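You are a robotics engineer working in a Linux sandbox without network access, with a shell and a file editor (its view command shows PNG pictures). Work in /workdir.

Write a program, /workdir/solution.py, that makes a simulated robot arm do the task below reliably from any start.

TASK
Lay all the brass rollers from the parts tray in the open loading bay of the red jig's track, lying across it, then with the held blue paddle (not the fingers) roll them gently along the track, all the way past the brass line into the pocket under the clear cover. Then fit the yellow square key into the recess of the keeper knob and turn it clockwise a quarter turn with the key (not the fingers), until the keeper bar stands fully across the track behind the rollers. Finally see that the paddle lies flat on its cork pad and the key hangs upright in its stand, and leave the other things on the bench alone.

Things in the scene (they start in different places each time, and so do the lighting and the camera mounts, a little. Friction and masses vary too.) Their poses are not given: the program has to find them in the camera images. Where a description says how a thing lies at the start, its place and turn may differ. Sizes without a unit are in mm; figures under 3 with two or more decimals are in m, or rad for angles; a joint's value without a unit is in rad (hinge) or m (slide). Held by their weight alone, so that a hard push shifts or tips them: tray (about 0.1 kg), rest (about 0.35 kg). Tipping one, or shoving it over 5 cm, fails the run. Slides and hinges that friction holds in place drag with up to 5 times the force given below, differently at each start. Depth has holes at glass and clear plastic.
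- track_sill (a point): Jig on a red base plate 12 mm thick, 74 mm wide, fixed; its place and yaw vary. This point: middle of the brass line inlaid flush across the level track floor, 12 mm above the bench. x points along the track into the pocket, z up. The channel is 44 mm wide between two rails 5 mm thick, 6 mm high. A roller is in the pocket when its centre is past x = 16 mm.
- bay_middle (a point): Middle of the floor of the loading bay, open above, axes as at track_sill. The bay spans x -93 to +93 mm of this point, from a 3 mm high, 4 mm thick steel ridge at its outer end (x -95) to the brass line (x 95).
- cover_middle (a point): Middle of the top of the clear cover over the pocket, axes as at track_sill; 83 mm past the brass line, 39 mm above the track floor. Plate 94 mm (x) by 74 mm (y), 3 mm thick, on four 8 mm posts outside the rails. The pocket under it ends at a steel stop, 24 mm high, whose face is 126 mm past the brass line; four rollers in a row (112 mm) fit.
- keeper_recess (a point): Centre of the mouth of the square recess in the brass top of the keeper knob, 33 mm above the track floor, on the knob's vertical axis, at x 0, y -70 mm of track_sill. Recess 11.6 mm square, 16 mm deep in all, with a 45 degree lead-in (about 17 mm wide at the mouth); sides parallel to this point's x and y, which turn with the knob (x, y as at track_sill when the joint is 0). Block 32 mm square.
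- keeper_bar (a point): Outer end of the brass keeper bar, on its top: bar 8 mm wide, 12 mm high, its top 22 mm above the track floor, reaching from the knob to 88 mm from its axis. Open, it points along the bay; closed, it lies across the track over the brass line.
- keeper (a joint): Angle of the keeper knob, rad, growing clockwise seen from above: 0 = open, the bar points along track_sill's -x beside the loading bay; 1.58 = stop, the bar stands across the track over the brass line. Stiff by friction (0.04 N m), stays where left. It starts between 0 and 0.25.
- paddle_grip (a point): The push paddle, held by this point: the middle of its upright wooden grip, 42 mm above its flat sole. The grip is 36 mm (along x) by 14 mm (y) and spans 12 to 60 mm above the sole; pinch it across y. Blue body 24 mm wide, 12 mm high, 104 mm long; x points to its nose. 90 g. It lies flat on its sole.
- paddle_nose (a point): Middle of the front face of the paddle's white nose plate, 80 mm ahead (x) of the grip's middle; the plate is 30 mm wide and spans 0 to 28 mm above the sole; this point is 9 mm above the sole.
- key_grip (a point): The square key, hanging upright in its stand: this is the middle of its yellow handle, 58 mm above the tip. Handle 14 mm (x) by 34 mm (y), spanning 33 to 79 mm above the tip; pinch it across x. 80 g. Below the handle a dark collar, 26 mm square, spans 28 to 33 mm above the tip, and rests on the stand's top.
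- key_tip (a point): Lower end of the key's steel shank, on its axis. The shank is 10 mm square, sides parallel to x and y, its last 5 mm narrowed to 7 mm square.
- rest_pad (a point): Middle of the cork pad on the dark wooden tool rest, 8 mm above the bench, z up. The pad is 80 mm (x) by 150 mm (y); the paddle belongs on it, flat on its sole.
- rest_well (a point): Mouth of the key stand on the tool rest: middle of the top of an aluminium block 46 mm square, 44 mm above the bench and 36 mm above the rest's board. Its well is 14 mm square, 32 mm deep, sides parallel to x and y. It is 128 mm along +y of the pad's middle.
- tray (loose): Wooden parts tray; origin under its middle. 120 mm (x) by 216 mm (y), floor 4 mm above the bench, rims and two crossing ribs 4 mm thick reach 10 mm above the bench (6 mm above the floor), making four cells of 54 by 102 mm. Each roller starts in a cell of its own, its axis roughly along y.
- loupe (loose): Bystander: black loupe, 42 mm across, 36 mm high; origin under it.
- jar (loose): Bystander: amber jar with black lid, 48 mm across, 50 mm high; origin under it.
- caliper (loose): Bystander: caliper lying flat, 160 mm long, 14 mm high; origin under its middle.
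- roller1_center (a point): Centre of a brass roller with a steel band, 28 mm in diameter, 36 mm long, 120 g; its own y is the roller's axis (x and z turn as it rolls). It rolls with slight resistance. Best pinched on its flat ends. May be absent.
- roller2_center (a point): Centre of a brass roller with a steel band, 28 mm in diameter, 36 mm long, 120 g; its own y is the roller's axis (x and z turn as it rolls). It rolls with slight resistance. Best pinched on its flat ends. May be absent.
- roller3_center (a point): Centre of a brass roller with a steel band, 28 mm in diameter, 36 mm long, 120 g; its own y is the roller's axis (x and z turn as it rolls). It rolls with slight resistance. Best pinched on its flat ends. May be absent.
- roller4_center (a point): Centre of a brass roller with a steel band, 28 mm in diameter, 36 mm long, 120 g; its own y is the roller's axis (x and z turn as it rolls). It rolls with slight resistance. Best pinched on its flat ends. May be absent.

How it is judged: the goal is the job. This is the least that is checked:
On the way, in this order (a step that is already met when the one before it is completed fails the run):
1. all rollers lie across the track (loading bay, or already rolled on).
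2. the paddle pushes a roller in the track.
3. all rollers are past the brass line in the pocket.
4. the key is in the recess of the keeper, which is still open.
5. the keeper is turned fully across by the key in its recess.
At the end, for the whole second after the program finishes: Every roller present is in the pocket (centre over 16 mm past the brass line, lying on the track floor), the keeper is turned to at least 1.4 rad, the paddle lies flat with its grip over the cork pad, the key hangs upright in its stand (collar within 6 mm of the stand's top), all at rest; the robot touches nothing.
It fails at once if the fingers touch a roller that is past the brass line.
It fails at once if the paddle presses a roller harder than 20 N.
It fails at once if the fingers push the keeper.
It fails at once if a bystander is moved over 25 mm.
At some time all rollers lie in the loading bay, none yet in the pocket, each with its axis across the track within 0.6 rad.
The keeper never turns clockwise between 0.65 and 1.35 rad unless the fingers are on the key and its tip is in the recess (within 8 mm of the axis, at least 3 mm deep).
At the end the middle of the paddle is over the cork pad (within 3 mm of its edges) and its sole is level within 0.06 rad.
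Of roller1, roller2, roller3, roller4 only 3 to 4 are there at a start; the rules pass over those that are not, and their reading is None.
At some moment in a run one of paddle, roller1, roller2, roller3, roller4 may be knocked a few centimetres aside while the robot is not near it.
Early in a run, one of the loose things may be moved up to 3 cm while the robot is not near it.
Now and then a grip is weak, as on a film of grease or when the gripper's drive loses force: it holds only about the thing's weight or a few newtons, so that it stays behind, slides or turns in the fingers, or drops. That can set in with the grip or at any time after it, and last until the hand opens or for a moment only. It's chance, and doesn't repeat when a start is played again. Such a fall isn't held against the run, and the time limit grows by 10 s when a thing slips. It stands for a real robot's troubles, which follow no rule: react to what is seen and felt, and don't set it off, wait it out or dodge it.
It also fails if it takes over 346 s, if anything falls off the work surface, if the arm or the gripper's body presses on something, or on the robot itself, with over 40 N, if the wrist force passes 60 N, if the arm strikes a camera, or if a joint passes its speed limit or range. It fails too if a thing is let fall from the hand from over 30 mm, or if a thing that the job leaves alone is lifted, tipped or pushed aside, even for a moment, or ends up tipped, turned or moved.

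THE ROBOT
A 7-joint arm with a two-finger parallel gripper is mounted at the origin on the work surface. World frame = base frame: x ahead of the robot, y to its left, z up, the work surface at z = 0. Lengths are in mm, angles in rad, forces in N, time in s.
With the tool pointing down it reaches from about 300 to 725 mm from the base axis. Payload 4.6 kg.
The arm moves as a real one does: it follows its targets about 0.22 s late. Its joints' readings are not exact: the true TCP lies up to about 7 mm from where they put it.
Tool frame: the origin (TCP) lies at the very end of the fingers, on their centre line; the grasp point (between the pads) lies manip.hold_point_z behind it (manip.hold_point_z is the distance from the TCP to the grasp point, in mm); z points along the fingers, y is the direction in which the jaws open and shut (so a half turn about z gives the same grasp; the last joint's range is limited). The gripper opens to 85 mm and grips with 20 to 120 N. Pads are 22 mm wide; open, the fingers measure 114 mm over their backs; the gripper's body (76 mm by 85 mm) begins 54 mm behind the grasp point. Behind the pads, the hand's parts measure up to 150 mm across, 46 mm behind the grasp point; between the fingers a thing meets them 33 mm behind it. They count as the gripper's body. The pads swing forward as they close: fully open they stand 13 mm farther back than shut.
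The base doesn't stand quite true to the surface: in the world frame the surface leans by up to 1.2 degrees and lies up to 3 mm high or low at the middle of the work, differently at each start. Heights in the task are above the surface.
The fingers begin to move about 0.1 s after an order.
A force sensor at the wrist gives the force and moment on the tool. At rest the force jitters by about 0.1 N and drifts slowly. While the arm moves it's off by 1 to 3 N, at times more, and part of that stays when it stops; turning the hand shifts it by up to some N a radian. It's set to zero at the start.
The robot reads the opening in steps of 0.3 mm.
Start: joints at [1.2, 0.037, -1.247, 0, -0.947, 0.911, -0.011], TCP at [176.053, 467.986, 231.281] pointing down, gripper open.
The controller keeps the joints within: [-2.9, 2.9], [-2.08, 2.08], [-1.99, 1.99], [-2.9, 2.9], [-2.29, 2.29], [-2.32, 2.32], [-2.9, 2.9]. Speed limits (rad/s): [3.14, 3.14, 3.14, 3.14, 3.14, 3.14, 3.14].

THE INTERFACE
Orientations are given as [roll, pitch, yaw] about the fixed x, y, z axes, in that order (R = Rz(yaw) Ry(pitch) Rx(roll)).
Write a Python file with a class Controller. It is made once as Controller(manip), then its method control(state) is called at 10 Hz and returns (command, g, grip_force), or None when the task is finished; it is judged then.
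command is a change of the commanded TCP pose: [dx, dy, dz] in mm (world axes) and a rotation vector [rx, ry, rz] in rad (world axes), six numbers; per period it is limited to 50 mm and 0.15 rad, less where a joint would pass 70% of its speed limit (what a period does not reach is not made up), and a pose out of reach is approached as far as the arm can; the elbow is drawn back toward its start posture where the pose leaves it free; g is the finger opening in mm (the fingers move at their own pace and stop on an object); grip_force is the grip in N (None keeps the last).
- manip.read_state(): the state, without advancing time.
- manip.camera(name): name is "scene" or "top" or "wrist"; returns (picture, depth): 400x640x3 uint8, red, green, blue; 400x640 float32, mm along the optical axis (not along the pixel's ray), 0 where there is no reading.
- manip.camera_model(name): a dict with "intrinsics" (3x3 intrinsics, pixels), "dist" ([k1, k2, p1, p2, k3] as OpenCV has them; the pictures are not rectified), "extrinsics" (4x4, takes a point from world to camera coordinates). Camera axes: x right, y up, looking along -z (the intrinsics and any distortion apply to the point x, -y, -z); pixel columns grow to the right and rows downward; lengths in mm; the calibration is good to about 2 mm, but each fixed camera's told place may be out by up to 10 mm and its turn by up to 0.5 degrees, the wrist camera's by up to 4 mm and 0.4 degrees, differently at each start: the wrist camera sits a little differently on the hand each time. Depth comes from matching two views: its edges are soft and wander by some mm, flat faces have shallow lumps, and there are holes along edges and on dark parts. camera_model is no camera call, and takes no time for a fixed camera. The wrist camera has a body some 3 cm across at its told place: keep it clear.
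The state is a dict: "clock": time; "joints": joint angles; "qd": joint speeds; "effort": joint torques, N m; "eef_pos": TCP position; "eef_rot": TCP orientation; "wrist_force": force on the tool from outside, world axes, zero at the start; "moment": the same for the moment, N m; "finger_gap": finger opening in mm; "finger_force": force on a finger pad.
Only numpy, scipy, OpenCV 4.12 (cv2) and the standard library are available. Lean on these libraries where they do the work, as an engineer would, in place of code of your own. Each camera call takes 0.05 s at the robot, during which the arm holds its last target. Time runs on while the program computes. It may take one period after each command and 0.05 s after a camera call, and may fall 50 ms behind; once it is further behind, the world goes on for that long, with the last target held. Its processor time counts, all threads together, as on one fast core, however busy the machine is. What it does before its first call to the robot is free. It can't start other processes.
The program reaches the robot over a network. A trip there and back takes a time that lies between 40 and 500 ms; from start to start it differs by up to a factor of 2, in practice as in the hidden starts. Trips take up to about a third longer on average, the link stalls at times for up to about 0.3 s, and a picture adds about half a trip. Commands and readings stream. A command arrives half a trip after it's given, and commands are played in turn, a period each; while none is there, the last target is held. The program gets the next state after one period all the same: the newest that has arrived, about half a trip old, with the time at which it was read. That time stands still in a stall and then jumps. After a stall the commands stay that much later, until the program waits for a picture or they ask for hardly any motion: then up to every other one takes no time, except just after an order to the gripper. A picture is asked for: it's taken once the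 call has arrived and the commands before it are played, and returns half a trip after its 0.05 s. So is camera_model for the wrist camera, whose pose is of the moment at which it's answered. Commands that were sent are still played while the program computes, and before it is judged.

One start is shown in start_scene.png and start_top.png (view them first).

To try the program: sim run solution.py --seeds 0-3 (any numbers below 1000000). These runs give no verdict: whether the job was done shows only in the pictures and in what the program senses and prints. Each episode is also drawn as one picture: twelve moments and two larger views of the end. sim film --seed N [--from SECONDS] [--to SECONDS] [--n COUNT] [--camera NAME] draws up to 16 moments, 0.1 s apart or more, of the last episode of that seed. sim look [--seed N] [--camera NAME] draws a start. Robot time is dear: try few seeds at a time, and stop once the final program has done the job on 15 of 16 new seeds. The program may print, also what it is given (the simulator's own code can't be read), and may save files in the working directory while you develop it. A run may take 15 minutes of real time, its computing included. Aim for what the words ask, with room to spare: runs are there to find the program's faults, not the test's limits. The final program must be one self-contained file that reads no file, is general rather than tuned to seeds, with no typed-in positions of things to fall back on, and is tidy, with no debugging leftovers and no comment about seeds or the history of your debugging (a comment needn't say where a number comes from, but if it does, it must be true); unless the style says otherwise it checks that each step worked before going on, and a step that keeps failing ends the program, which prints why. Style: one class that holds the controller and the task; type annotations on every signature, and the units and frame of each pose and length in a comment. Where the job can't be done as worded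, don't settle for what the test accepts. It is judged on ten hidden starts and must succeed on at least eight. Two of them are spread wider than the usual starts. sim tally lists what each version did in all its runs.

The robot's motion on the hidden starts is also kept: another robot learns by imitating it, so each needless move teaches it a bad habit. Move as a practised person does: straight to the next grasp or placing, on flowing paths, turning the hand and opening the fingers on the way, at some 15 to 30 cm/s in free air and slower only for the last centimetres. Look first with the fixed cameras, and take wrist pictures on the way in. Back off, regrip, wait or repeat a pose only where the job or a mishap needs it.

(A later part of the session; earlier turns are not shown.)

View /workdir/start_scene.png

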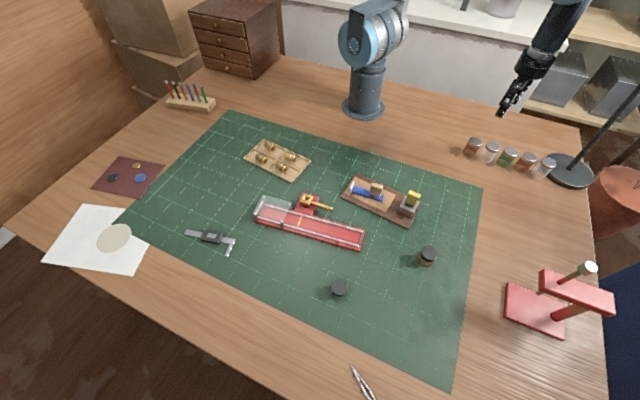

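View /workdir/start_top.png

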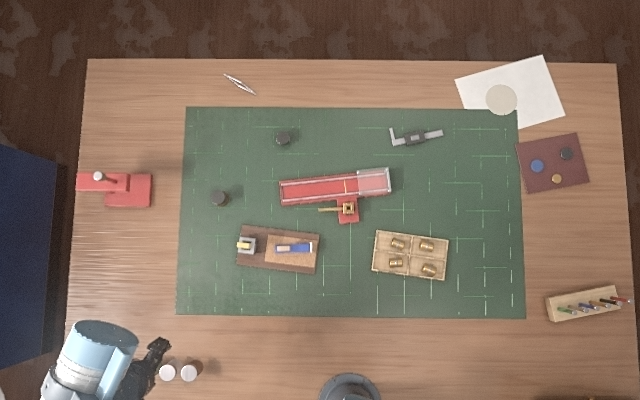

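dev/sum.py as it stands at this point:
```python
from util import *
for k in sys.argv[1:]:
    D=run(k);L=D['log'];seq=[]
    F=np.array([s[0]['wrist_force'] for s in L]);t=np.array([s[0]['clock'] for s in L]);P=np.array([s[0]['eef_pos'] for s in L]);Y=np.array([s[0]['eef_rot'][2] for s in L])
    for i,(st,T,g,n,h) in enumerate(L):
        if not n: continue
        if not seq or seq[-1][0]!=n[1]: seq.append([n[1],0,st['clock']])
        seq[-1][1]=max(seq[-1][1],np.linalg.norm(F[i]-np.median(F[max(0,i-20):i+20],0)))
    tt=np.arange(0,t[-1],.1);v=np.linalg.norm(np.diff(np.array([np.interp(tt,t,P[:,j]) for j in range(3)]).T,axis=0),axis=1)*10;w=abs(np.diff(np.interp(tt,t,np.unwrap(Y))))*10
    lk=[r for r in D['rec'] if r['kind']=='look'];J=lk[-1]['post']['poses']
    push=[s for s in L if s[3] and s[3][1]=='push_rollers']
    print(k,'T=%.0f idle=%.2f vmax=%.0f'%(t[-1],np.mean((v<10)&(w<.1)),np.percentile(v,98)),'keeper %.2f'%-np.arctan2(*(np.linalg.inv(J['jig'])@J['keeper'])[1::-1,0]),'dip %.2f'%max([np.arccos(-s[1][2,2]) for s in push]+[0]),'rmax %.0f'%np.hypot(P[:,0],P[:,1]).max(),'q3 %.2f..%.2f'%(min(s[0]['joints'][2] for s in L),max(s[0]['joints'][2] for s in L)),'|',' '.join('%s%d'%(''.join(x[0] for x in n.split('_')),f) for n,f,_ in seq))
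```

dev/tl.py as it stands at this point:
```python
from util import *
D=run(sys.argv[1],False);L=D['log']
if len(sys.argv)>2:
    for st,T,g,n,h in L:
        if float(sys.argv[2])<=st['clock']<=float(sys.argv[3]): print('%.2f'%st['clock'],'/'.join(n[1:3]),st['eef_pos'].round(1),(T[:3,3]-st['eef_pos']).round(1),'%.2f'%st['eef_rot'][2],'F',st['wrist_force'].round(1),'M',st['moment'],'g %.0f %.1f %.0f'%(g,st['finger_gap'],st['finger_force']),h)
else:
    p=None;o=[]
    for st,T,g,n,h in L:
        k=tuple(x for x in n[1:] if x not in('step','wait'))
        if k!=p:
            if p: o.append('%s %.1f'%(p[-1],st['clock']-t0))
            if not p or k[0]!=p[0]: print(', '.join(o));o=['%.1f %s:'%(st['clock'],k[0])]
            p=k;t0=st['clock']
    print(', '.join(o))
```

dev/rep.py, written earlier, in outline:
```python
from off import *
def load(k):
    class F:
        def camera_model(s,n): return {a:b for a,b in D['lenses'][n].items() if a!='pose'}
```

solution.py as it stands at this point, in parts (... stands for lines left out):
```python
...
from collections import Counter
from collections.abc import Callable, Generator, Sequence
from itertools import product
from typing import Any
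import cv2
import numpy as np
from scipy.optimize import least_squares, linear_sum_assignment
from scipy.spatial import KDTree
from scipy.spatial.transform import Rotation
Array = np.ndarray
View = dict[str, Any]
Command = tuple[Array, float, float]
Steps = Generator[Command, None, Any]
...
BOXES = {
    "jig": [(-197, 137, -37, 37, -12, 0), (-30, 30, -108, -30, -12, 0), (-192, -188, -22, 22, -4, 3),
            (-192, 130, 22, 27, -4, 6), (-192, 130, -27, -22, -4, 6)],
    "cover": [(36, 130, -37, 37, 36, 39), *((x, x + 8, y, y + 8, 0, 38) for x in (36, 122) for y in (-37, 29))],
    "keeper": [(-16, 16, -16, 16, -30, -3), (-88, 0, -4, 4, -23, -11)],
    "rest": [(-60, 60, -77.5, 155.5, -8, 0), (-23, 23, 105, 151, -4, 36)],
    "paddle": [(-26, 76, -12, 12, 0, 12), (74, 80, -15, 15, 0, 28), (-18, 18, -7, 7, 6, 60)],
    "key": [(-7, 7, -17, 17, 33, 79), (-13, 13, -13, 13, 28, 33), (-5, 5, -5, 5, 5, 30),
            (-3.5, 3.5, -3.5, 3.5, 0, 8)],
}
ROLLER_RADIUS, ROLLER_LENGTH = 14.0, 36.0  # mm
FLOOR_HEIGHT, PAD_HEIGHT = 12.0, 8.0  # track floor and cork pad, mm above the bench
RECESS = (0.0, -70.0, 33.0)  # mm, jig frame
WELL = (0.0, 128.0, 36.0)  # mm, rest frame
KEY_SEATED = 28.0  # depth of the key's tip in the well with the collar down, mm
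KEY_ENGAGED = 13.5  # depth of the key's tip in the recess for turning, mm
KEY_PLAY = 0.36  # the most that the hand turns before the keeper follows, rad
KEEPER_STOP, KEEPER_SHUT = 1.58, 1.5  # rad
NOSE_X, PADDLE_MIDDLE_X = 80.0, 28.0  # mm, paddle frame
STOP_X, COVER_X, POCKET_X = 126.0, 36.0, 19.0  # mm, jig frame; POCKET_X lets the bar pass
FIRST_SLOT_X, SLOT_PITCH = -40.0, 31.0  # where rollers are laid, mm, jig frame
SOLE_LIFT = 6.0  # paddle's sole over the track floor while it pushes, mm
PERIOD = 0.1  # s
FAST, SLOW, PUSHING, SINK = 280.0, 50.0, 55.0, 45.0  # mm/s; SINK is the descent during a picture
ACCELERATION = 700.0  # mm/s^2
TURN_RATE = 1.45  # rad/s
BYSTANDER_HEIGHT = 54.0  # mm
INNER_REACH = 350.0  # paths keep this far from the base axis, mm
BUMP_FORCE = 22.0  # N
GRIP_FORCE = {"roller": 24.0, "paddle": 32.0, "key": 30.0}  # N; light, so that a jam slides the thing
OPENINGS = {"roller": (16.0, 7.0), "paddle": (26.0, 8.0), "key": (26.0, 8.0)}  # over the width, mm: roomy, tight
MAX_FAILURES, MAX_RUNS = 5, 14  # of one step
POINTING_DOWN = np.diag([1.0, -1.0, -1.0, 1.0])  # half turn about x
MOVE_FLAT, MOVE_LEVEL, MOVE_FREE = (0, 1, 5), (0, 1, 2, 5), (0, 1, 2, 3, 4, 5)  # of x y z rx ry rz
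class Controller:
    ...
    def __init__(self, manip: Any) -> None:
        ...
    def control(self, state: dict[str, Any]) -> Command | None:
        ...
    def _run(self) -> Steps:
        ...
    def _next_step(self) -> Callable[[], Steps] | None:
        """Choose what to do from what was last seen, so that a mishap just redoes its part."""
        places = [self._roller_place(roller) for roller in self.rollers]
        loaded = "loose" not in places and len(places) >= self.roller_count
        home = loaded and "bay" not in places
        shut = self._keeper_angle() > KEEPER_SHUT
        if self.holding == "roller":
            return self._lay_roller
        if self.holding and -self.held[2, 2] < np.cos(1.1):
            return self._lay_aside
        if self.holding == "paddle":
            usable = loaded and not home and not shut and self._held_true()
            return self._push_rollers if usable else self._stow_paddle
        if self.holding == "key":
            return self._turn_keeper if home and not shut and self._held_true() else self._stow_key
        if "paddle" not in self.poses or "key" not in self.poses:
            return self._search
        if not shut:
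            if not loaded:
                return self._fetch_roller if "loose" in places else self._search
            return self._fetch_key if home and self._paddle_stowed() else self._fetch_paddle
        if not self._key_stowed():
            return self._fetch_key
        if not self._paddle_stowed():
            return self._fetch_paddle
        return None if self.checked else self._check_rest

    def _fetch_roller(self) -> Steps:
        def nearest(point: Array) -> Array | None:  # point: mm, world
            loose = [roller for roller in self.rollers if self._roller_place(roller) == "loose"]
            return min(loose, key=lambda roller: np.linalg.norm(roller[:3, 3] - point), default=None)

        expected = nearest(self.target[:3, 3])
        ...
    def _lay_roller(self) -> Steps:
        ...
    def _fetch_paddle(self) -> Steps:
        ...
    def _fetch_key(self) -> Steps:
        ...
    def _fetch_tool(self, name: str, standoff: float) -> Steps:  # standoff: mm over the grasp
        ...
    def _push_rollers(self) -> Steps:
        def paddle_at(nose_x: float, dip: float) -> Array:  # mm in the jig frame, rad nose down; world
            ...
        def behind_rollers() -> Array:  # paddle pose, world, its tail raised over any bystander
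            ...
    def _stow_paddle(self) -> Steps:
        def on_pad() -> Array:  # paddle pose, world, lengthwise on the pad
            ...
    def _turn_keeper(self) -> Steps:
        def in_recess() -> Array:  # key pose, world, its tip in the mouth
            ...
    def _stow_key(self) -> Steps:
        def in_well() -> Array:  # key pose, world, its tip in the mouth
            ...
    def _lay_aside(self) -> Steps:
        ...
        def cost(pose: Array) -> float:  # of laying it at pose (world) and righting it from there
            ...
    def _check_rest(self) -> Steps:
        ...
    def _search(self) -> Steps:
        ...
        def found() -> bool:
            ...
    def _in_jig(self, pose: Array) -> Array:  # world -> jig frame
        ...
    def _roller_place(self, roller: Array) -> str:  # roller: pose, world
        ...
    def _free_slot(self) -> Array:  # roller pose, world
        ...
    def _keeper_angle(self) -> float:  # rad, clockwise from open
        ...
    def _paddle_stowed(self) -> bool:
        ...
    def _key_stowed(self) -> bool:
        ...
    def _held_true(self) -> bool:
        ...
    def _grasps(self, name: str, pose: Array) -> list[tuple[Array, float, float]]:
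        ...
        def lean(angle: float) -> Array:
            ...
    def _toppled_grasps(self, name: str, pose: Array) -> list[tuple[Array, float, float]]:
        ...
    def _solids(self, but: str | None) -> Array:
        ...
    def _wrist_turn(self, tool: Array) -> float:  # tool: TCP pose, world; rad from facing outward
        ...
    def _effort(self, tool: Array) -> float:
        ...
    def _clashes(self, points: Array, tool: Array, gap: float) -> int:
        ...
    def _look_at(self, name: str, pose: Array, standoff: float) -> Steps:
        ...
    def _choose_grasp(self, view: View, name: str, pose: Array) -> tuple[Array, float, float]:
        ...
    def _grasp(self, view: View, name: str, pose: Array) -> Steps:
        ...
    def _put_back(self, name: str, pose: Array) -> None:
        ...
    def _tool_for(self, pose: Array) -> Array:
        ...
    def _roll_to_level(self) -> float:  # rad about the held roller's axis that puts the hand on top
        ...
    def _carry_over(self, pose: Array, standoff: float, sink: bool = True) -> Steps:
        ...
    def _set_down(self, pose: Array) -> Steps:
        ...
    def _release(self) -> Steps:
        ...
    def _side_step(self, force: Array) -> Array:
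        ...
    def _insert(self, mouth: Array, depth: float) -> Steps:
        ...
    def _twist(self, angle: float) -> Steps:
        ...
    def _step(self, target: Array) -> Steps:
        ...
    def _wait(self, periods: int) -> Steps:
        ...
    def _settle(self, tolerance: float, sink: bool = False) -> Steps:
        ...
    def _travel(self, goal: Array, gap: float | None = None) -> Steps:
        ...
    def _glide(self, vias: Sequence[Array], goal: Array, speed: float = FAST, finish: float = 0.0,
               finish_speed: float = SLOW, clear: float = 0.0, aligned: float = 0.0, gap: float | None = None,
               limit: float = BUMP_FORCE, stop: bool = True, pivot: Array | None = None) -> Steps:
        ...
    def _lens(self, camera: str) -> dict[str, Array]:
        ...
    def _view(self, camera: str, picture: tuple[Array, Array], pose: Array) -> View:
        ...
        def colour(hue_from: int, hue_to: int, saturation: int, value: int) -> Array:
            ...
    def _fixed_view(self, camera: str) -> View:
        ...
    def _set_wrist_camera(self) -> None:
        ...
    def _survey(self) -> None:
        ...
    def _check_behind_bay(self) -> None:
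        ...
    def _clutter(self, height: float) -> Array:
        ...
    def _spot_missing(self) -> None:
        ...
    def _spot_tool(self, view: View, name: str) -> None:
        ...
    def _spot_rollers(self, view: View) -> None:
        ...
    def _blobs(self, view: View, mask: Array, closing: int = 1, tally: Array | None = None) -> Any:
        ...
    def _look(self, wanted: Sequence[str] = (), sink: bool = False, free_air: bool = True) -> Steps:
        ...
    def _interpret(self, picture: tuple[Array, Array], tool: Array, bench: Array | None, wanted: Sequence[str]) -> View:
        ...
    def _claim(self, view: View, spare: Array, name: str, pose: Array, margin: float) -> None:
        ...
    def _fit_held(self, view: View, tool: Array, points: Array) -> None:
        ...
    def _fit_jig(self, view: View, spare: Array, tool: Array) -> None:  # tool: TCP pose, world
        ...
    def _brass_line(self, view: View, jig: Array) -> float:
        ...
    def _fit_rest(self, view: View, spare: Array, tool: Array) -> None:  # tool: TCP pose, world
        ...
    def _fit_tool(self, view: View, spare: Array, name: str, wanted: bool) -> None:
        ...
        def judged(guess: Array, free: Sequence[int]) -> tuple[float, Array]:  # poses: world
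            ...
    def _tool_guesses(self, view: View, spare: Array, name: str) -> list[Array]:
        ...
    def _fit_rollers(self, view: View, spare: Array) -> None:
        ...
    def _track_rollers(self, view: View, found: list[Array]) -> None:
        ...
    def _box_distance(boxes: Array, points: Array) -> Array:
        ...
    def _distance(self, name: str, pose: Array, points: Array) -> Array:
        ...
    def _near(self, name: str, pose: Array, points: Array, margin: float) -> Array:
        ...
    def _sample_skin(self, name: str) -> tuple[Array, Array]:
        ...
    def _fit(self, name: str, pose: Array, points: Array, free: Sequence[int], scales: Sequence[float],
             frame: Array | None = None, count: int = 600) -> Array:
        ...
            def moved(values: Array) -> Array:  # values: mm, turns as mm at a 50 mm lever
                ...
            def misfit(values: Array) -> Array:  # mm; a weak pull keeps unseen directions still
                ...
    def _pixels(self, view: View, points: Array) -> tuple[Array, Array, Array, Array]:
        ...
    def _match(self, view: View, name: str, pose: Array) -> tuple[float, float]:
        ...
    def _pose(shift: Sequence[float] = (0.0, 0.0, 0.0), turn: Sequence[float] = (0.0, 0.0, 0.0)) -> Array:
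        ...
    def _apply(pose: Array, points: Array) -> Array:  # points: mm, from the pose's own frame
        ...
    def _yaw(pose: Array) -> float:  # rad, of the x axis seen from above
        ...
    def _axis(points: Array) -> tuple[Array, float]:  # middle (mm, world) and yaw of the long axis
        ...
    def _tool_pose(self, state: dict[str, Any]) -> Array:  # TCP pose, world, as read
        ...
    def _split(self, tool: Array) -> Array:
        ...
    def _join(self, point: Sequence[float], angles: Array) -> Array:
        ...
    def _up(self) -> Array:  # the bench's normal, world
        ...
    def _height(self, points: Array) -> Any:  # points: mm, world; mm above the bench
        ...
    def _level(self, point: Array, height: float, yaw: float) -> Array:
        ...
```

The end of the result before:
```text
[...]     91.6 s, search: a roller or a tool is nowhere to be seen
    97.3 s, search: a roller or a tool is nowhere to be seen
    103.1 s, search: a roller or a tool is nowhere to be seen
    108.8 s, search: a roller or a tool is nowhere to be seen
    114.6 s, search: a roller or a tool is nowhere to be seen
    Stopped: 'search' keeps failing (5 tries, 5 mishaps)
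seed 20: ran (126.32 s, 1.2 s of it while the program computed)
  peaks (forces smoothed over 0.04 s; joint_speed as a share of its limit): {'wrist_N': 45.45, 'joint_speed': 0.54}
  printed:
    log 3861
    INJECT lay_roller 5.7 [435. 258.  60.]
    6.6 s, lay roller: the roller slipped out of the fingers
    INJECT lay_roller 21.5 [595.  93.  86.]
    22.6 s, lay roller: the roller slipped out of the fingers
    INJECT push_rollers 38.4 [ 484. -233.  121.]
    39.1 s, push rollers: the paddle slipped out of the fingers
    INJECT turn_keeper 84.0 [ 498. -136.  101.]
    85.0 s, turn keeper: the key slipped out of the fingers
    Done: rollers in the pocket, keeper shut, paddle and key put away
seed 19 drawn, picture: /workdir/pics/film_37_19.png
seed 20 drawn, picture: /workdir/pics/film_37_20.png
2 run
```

```bash
cd /workdir; python3 dev/sum.py 5614 3861; python3 dev/tl.py 3861 | cut -c1-140|tail -16; python3 dev/rep.py 5614:9,10,11,12,18,19 3861:8,9,10,11,-5,-4,-3,-2,-1 -o
```

View /workdir/pics/m.png

View /workdir/pics/film_37_19.png

```text
5614 T=114 idle=0.32 vmax=269 keeper 0.03 dip 0.02 rmax 681 q3 -1.76..-0.33 | fr1 lr12 fr1 lr18 fr1 lr12 fr1 lr12 fp2 pr14 fp1 la8 fp1 sp3 fp1 pr16 sp2 fk2 tk9 fk1 s1
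3861 T=125 idle=0.22 vmax=264 keeper 1.61 dip 0.04 rmax 694 q3 -1.96..-0.02 | fr2 lr13 fr2 lr13 fr3 lr11 fr2 lr14 fp1 pr6 fp33 la14 fp2 sp3 fp1 pr2 sp2 fk2 tk7 fk2 la13 fk2 sk3 fk1 tk10 sk9 cr1
44.0 lay_aside:, glide 2.3, settle 0.5, glide 1.1, settle 0.4, release 0.2
48.5 fetch_paddle:, glide 1.6, settle 0.6, glide 3.1, settle 0.3, grasp 0.5
54.6 stow_paddle:, glide 2.5, settle 0.4, glide 1.1, settle 1.5, release 0.2
60.2 fetch_paddle:, glide 2.0, settle 1.5, glide 1.1, settle 0.4, grasp 0.6
65.9 push_rollers:, glide 3.0, settle 0.4, glide 4.6, settle 0.3
74.2 stow_paddle:, glide 3.2, settle 0.6, glide 1.0, settle 0.4, release 0.2
79.7 fetch_key:, glide 1.2, settle 0.5, glide 1.1, settle 0.3, grasp 0.5
83.2 turn_keeper:, glide 1.5, settle 0.2
85.0 fetch_key:, glide 0.7, settle 0.6, glide 2.5, settle 0.3, grasp 0.6
89.7 lay_aside:, glide 1.8, settle 0.5, glide 1.1, settle 0.4, release 0.2
93.7 fetch_key:, glide 2.6, settle 0.6, glide 3.1, settle 0.4, grasp 0.5
100.9 stow_key:, glide 2.7, settle 0.6, glide 0.9, insert 1.7, release 0.2
107.0 fetch_key:, glide 2.0, settle 0.6, glide 1.1, settle 0.3, grasp 0.6
111.5 turn_keeper:, glide 1.2, settle 0.5, glide 1.0, insert 1.2, twist 2.2, settle 0.5, twist 0.6
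118.8 stow_key:, glide 1.1, settle 0.5, glide 0.9, insert 1.8, release 0.2
123.2 check_rest:, glide 0.9
5614 9 40.1 fetch_paddle cpu 0.14 knob [536.37  51.99  47.14] [  0. -70.] 0.02 bbb {'paddle_score': 0.92}   
5614 10 47.2 lay_aside cpu 0.03 knob [536.42  52.08  45.27] [  0. -70.] 0.02 bbb {} held [0.5  0.   4.79] -0.053
5614 11 51.3 fetch_paddle cpu 0.03 knob [536.52  52.21  43.72] [ -0. -70.] 0.02 bbb {'paddle_score': 0.64}   
5614 12 58.9 stow_paddle cpu 0.06 knob [537.79  51.92  44.91] [  0. -70.] 0.02 bbb {} held [-1.37 -0.   -3.62] 0.0
5614 18 86.4 fetch_key cpu 0.06 knob [536.29  52.12  47.33] [  0. -70.] 0.053 ppp {'key_score': -1.96}   
5614 19 87.9 search cpu 0.07 knob [536.43  51.9   47.24] [ -0. -70.] 0.069 ppp {'key_score': 0.0}   
3861 8 40.9 fetch_paddle cpu 0.15 knob [601.66 -29.88  51.43] [  0. -70.] 0.085 bbb {'paddle_score': 0.94}   
3861 9 47.1 lay_aside cpu 0.03 knob [601.87 -29.94  54.4 ] [  0. -70.] 0.085 bbb {} held [-1.58  0.    0.98] -0.006
3861 10 51.1 fetch_paddle cpu 0.04 knob [601.52 -29.85  57.17] [  0. -70.] 0.085 bbb {'paddle_score': 0.88}   
3861 11 57.8 stow_paddle cpu 0.05 knob [603.59 -29.91  48.86] [  0. -70.] 0.085 bbb {} held [-3.34  0.    1.18] 0.0
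3861 -5 109.9 fetch_key cpu 0.05 knob [601.01 -29.9   53.25] [ -0. -70.] 0.091 ppp {'key_score': 0.63}   
3861 -4 113.6 turn_keeper cpu 0.09 knob [600.25 -30.21  52.41] [  0. -70.] 0.098 ppp {} held [-0.44 -0.    0.16] 0.002
3861 -3 118.5 turn_keeper cpu 0.06 knob [600.9  -30.02  52.24] [ -0. -70.] 1.612 ppp {} held [1.65 0.   0.06] -0.024
3861 -2 120.7 stow_key cpu 0.05 knob [600.97 -29.96  54.25] [  0. -70.] 1.612 ppp {} held [-1.68 -0.   -0.06] 0.004
3861 -1 124.9 check_rest cpu 0.05 knob [600.97 -29.91  54.32] [  0. -70.] 1.612 ppp {'key_score': 0.57, 'paddle_score': 0.75}
```

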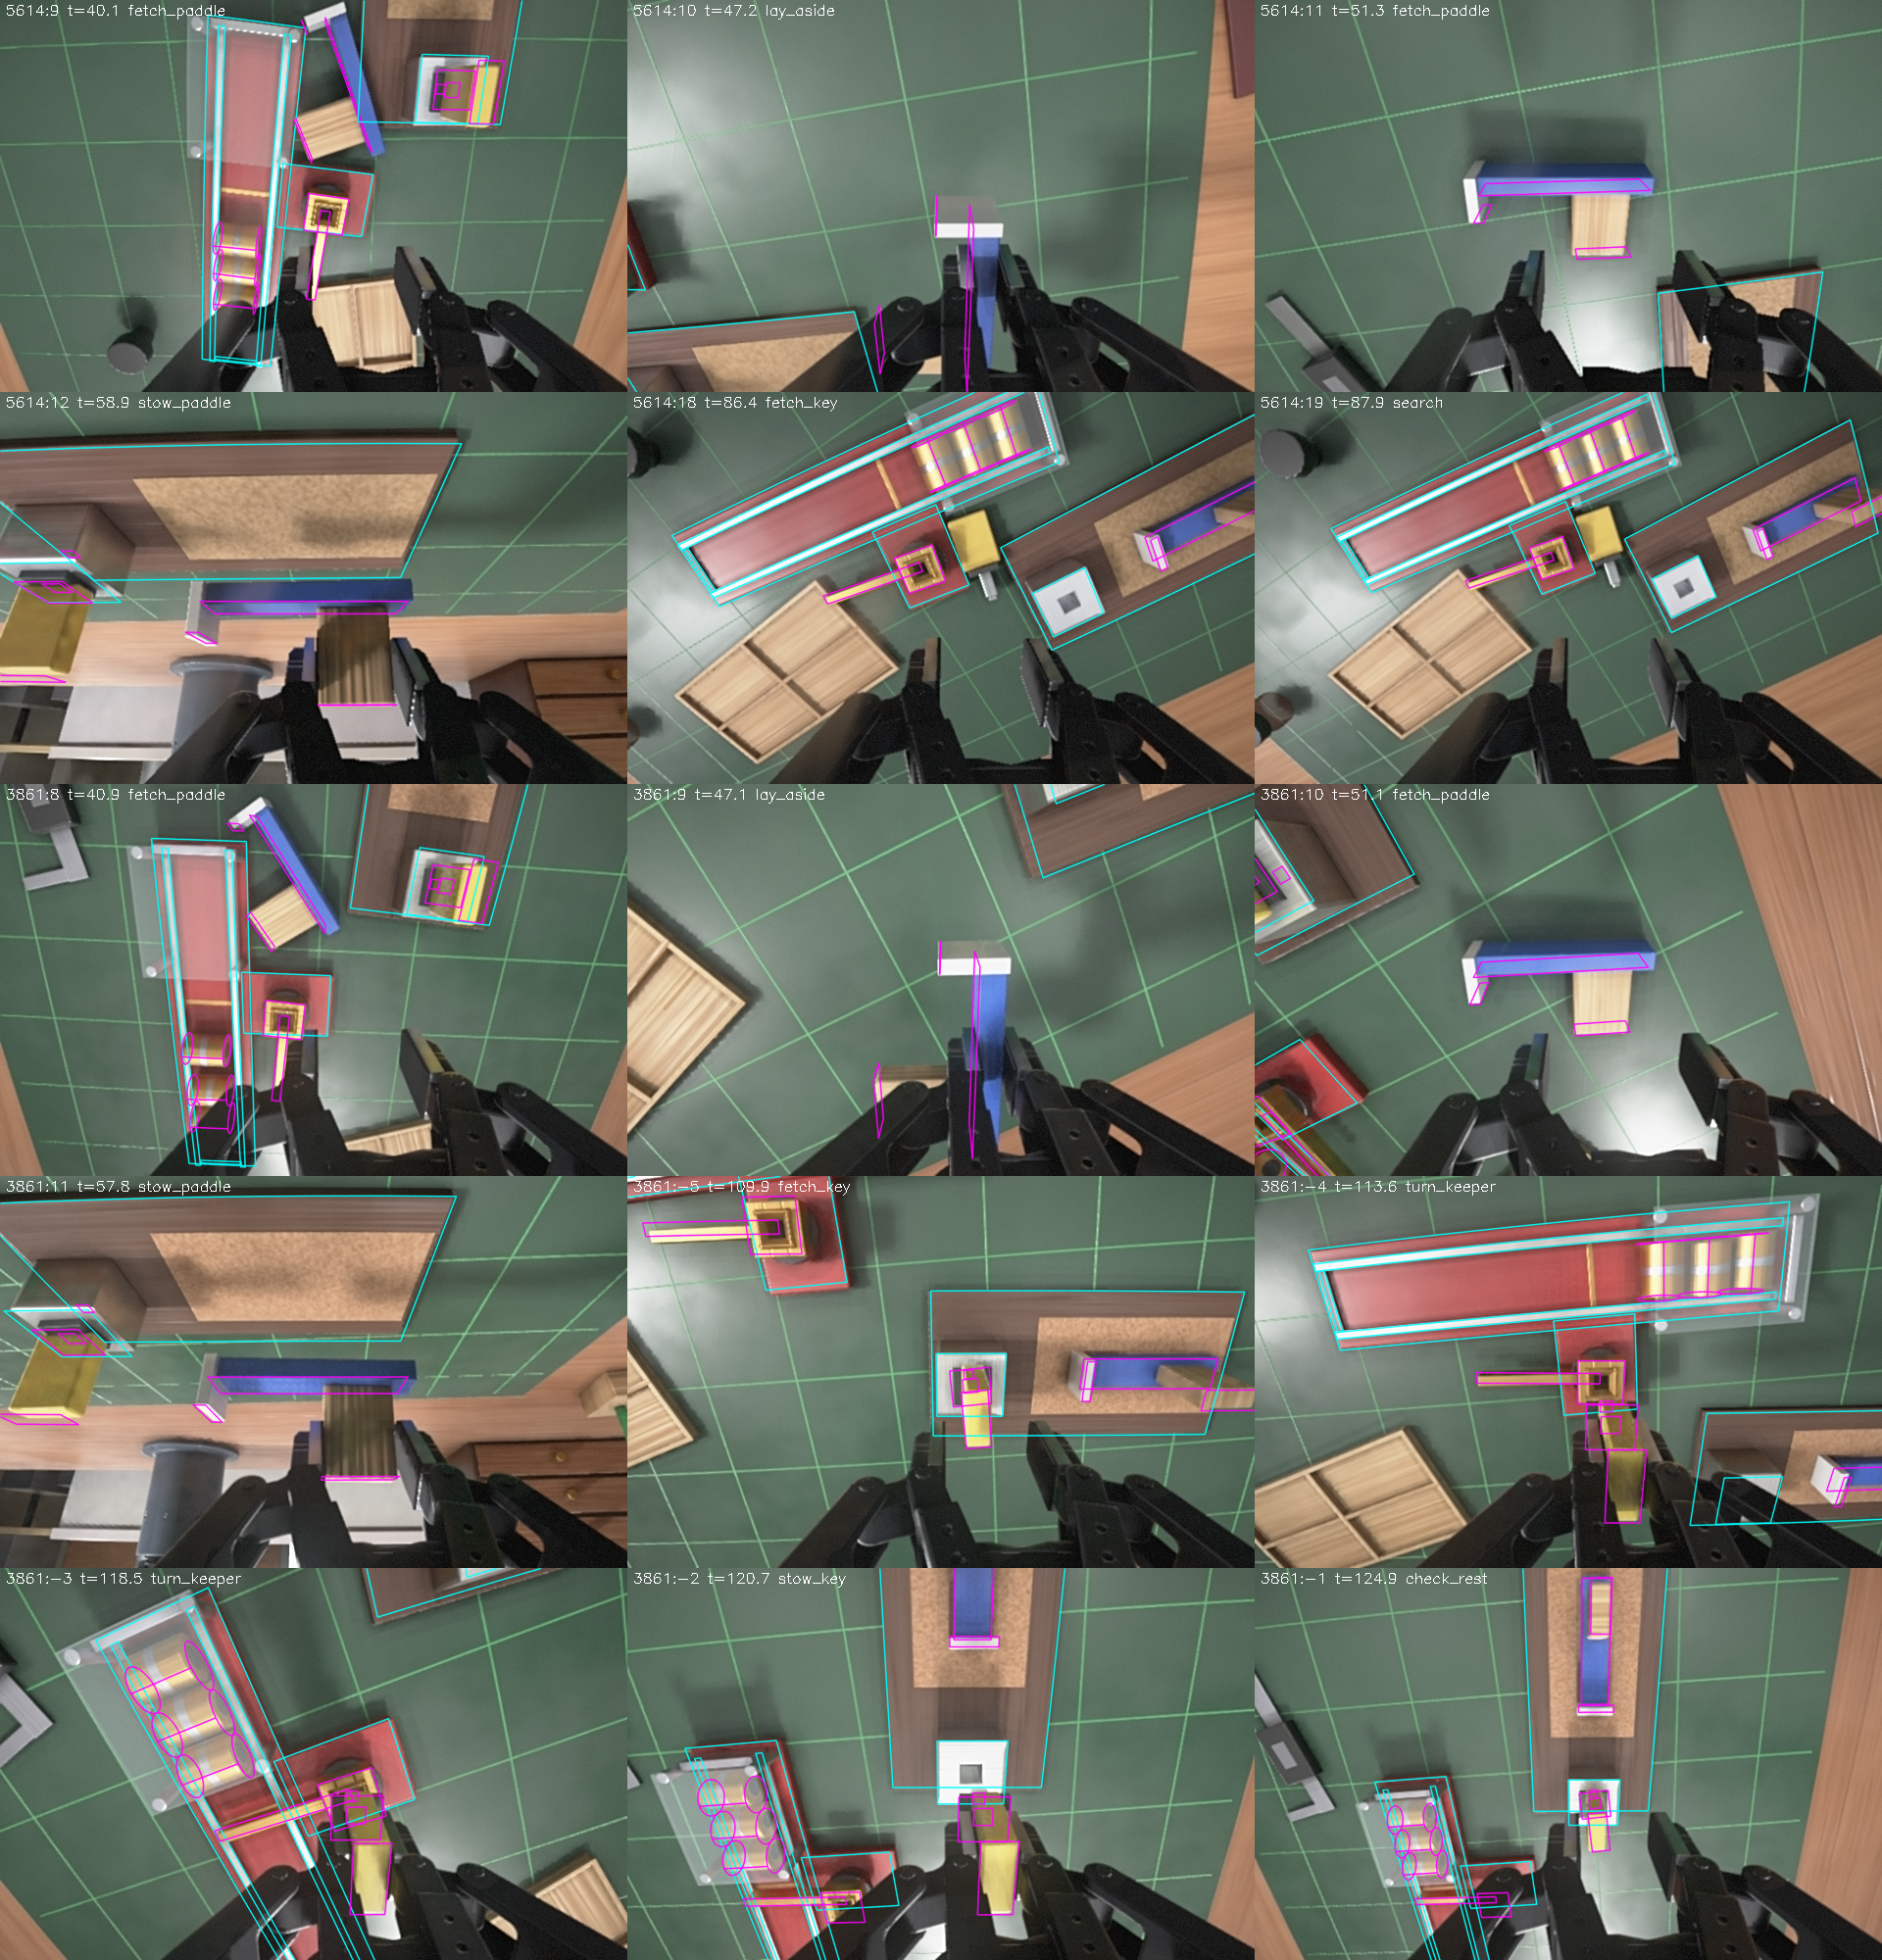

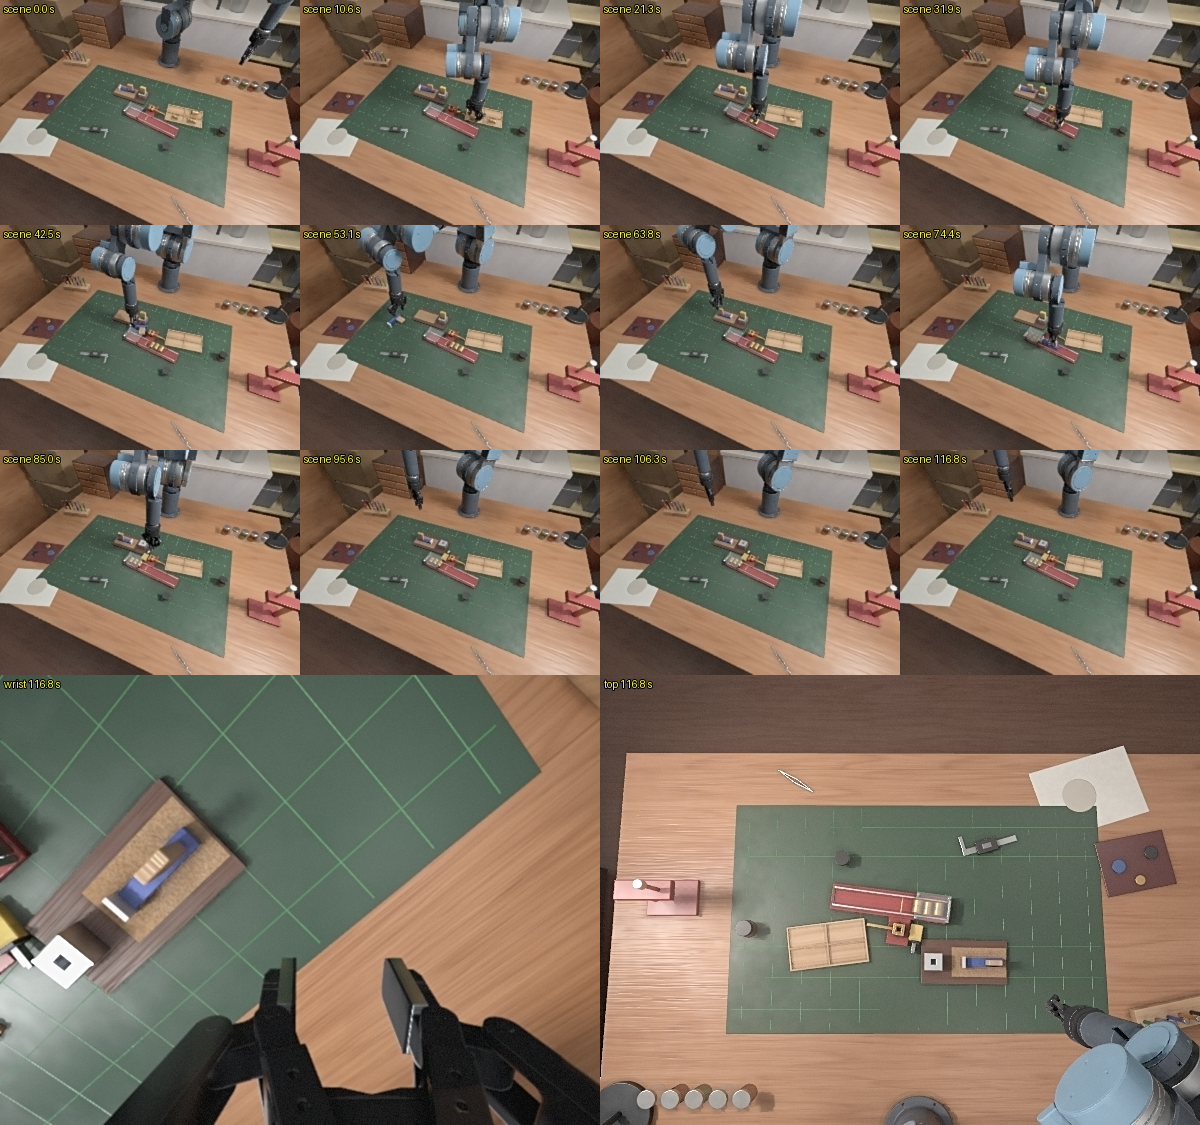

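```bash
cd /workdir; python3 dev/tl.py 3861 43 44.6 | cut -c1-170; python3 dev/tl.py 3861 58.6 63 | cut -c1-130| awk 'NR%3==0'; python3 - <<'E'
import sys;sys.path.insert(0,'dev')
from rep import *
from scipy.optimize import least_squares
L=run(3861,False)['log']+run(5614,False)['log']
Q=np.array([s[0]['joints'] for s in L])[::7];P=np.array([s[0]['eef_pos'] for s in L])[::7];RR=R.from_euler('xyz',np.array([s[0]['eef_rot'] for s in L])[::7])
def fk(p,sg):
    r=R.from_euler('z',Q[:,0]);x=r.apply([0,p[5],p[0]]);r=r*R.from_euler('y',Q[:,1]);x=x+r.apply([0,0,p[1]]);r=r*R.from_euler('y',-Q[:,2])*R.from_euler('z',sg*Q[:,3]);x=x+r.apply([0,p[6],p[2]]);r=r*R.from_euler('y',-Q[:,4]);x=x+r.apply([0,0,p[3]]);r=r*R.from_euler('y',Q[:,5]);return x+r.apply([0,0,p[4]])
for sg in(1,-1):
    o=least_squares(lambda p:(fk(p,sg)-P).ravel(),[300,300,300,100,300,0,0]);print(o.x,np.abs(o.fun).max())
print(Q.min(0),Q.max(0))
for s in L:
    if s[0]['joints'][2]>-.15: print(round(s[0]['clock'],1),s[0]['eef_pos'],s[0]['joints'],s[1][:3,2]);break
for k in (5614,3861,7101,8228,7688,6565,4639,7668,5787):
    D,c=load(k);o=[]
    for r in [r for r in D['rec'] if r['kind']=='look']:
        v=replay(c,r,False);h=cv2.cvtColor(r['pic'][0],cv2.COLOR_RGB2HSV)
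        if r['step'][1] in('check_rest','fetch_key') and 'key' in c.poses or r['step'][1]=='fetch_roller' and not o:
            n,T=('key',c.poses['key']) if r['step'][1]!='fetch_roller' else ('roller',c.rollers[0])
            m=(c._distance(n,T,v['points'].reshape(-1,3))<1.5).reshape(400,640)&(h[...,1]>50)&(h[...,2]>90)
            if m.sum(): o.append((n,np.percentile(h[m][:,0],[10,50,90]).tolist(),np.median(h[m][:,1])))
    print(k,o[:3])
D,c=load(5614);r=[r for r in D['rec'] if r['kind']=='look'][18];print(cv2.cvtColor(r['pic'][0],cv2.COLOR_RGB2HSV)[135:165:8,345:365:8].reshape(-1,3).tolist())
E
```

```text
43.10 fetch_paddle/fetch_tool [ 600.2 -148.2   42.8] [ -0.6  -3.1 -26.1] -0.96 F [ 4.5 -4.5  0.9] M [ 0.02 -0.05  0.12] g 38 37.9 0 None
43.19 fetch_paddle/fetch_tool [ 600.  -149.4   32.3] [ -0.4  -1.9 -15.7] -0.96 F [ 4.1 -4.1  0.4] M [ 0.02 -0.06  0.12] g 38 37.9 0 None
43.30 fetch_paddle/fetch_tool [ 600.  -150.3   24.4] [-0.4 -1.  -7.8] -0.96 F [ 3.  -4.1  0.1] M [ 0.02 -0.05  0.12] g 38 37.9 0 None
43.40 fetch_paddle/fetch_tool [ 600.2 -150.8   20.6] [-0.6 -0.6 -3.9] -0.96 F [ 3.  -0.6 18.3] M [ 0.63 -0.44  0.23] g 0 37.9 9 None
43.50 fetch_paddle/fetch_tool [ 600.6 -150.8   20.3] [-1.  -0.5 -3.6] -0.95 F [-6.7  1.8 31.1] M [1.01 0.82 0.29] g 0 37.9 16 None
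43.96 lay_aside/carry_over [ 600.7 -151.2   17.8] [-1.2 -0.1  2.4] -0.95 F [-0.  -2.6 13.2] M [0.17 0.67 0.42] g 0 11.7 31 paddle
58.83 stow_paddle/set_down [ 479.6 -301.4   62.4] [ 7.5 -2.9 -4. ] -0.07 F [ 4.  -1.4 -3.7] M [-0.01 -0.66  0.11] g 24 34.4 32 pad
59.14 stow_paddle/set_down [ 479.9 -301.2   58.9] [ 7.2 -3.2 -0.5] -0.07 F [ 4.  -1.7 -3.4] M [-0.01 -0.66  0.1 ] g 24 34.4 32 pad
59.43 stow_paddle/set_down [ 479.7 -301.    58.3] [ 7.4 -3.3  0.1] -0.07 F [ 3.8 -1.7 -3.2] M [-0.01 -0.66  0.11] g 24 34.4 32 pad
59.73 stow_paddle/set_down [ 479.7 -301.    58.2] [ 7.4 -3.4  0.2] -0.07 F [ 4.  -1.8 -3.3] M [-0.01 -0.65  0.1 ] g 24 34.4 32 pad
60.01 stow_paddle/set_down [ 479.7 -300.9   58.2] [0. 0. 0.] -0.07 F [ 3.8 -2.  -3.3] M [-0.   -0.65  0.11] g 56 34.4 32 None
60.34 fetch_paddle/fetch_tool [ 479.7 -300.9   58.2] [ 9.7 -0.5  9.1] -0.07 F [ 3.9 -1.7 -3.4] M [ 0.   -0.66  0.11] g 56 34.4 32 
60.60 fetch_paddle/fetch_tool [ 479.4 -300.2   58.2] [25.8 -1.9 29.4] -0.07 F [ 3.7 -1.9 -3. ] M [ 0.01 -0.54  0.12] g 56 56.1 0 N
60.93 fetch_paddle/fetch_tool [ 484.8 -297.2   73.8] [15.5 -4.7 20.9] -0.08 F [ 3.4 -1.8 -2.6] M [ 0.05 -0.51  0.09] g 40 56.1 0 N
61.21 fetch_paddle/fetch_tool [ 489.4 -298.2   85.8] [ 5.4 -3.5 13.2] -0.26 F [ 4.9 -2.2 -2.3] M [ 0.02 -0.52  0.12] g 40 47.8 0 N
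61.54 fetch_paddle/fetch_tool [ 484.7 -297.3   93.7] [ 4.5 -4.2  9. ] -0.59 F [ 4.5 -2.5 -2.1] M [ 0.01 -0.42  0.12] g 40 40.0 0 N
61.82 fetch_paddle/fetch_tool [ 479.  -296.6   97.6] [ 3.8 -4.6  9.2] -0.84 F [ 4.1 -3.9 -0.5] M [-0.   -0.36  0.13] g 40 40.0 0 N
62.11 fetch_paddle/fetch_tool [ 473.1 -296.1  101.2] [ 1.5 -4.7 10.9] -1.10 F [ 4.9 -4.8 -1.7] M [-0.05 -0.24  0.13] g 40 40.0 0 N
62.44 fetch_paddle/fetch_tool [ 465.2 -295.6  106.3] [ 9.4 -5.2 -7.7] -1.41 F [ 2.9 -5.8 -0.6] M [-0.07 -0.11  0.1 ] g 40 40.0 0 N
62.74 fetch_paddle/fetch_tool [ 459.3 -294.6  104.8] [ 15.2  -6.2 -15.2] -1.57 F [ 2.3 -6.2 -0.2] M [-0.08 -0.04  0.11] g 40 40.0 
[295.29 277.35 395.86 139.3  367.77  12.84  -7.2 ] 1.3926637620897964e-12
[ -39.96  182.23  546.28  -74.02   90.01 -115.06  107.42] 305.38503385031953
[-0.83 -0.38 -1.96 -0.82 -1.19  0.29 -1.53] [ 1.2   1.53 -0.03  0.6  -0.08  2.27  2.72]
58.3 [ 482.7  -303.13   95.73] [-0.4   1.36 -0.15 -0.34 -0.23  2.11 -0.48] [-0.73  0.04 -0.68]
5614 [('roller', [15.0, 17.0, 19.0], np.float64(131.0)), ('key', [19.0, 24.0, 25.0], np.float64(99.0))]
3861 [('roller', [15.0, 17.0, 18.0], np.float64(127.0)), ('key', [22.0, 26.0, 27.0], np.float64(102.0)), ('key', [25.0, 26.0, 27.0], np.float64(123.0))]
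7101 [('roller', [15.0, 17.0, 18.0], np.float64(129.0)), ('key', [22.0, 27.0, 29.0], np.float64(108.0)), ('key', [22.0, 28.0, 29.0], np.float64(107.0))]
8228 [('roller', [16.0, 18.0, 20.0], np.float64(129.0)), ('key', [20.0, 26.0, 28.0], np.float64(101.0)), ('key', [20.0, 28.0, 29.0], np.float64(107.0))]
7688 [('roller', [15.0, 18.0, 19.0], np.float64(127.0)), ('key', [22.0, 27.0, 28.0], np.float64(91.0)), ('key', [21.0, 26.0, 28.0], np.float64(89.0))]
6565 [('roller', [16.0, 17.0, 19.0], np.float64(133.0)), ('key', [23.0, 28.0, 29.0], np.float64(106.0)), ('key', [23.0, 27.0, 29.0], np.float64(107.0))]
4639 [('roller', [15.0, 18.0, 19.0], np.float64(129.0)), ('key', [20.0, 25.0, 26.0], np.float64(112.0)), ('key', [20.0, 25.0, 26.0], np.float64(112.0))]
7668 [('roller', [15.0, 17.0, 19.0], np.float64(130.0)), ('key', [23.0, 27.0, 29.0], np.float64(100.0)), ('key', [20.0, 26.0, 27.0], np.float64(112.0))]
5787 [('roller', [14.0, 17.0, 19.0], np.float64(133.0)), ('key', [23.0, 28.0, 29.0], np.float64(115.0)), ('key', [22.0, 28.0, 29.0], np.float64(115.0))]
[[22, 133, 222], [24, 131, 232], [24, 130, 231], [22, 136, 212], [24, 130, 231], [24, 130, 230], [22, 137, 198], [24, 129, 232], [23, 130, 229], [21, 139, 185], [23, 131, 225], [23, 131, 225]]
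```

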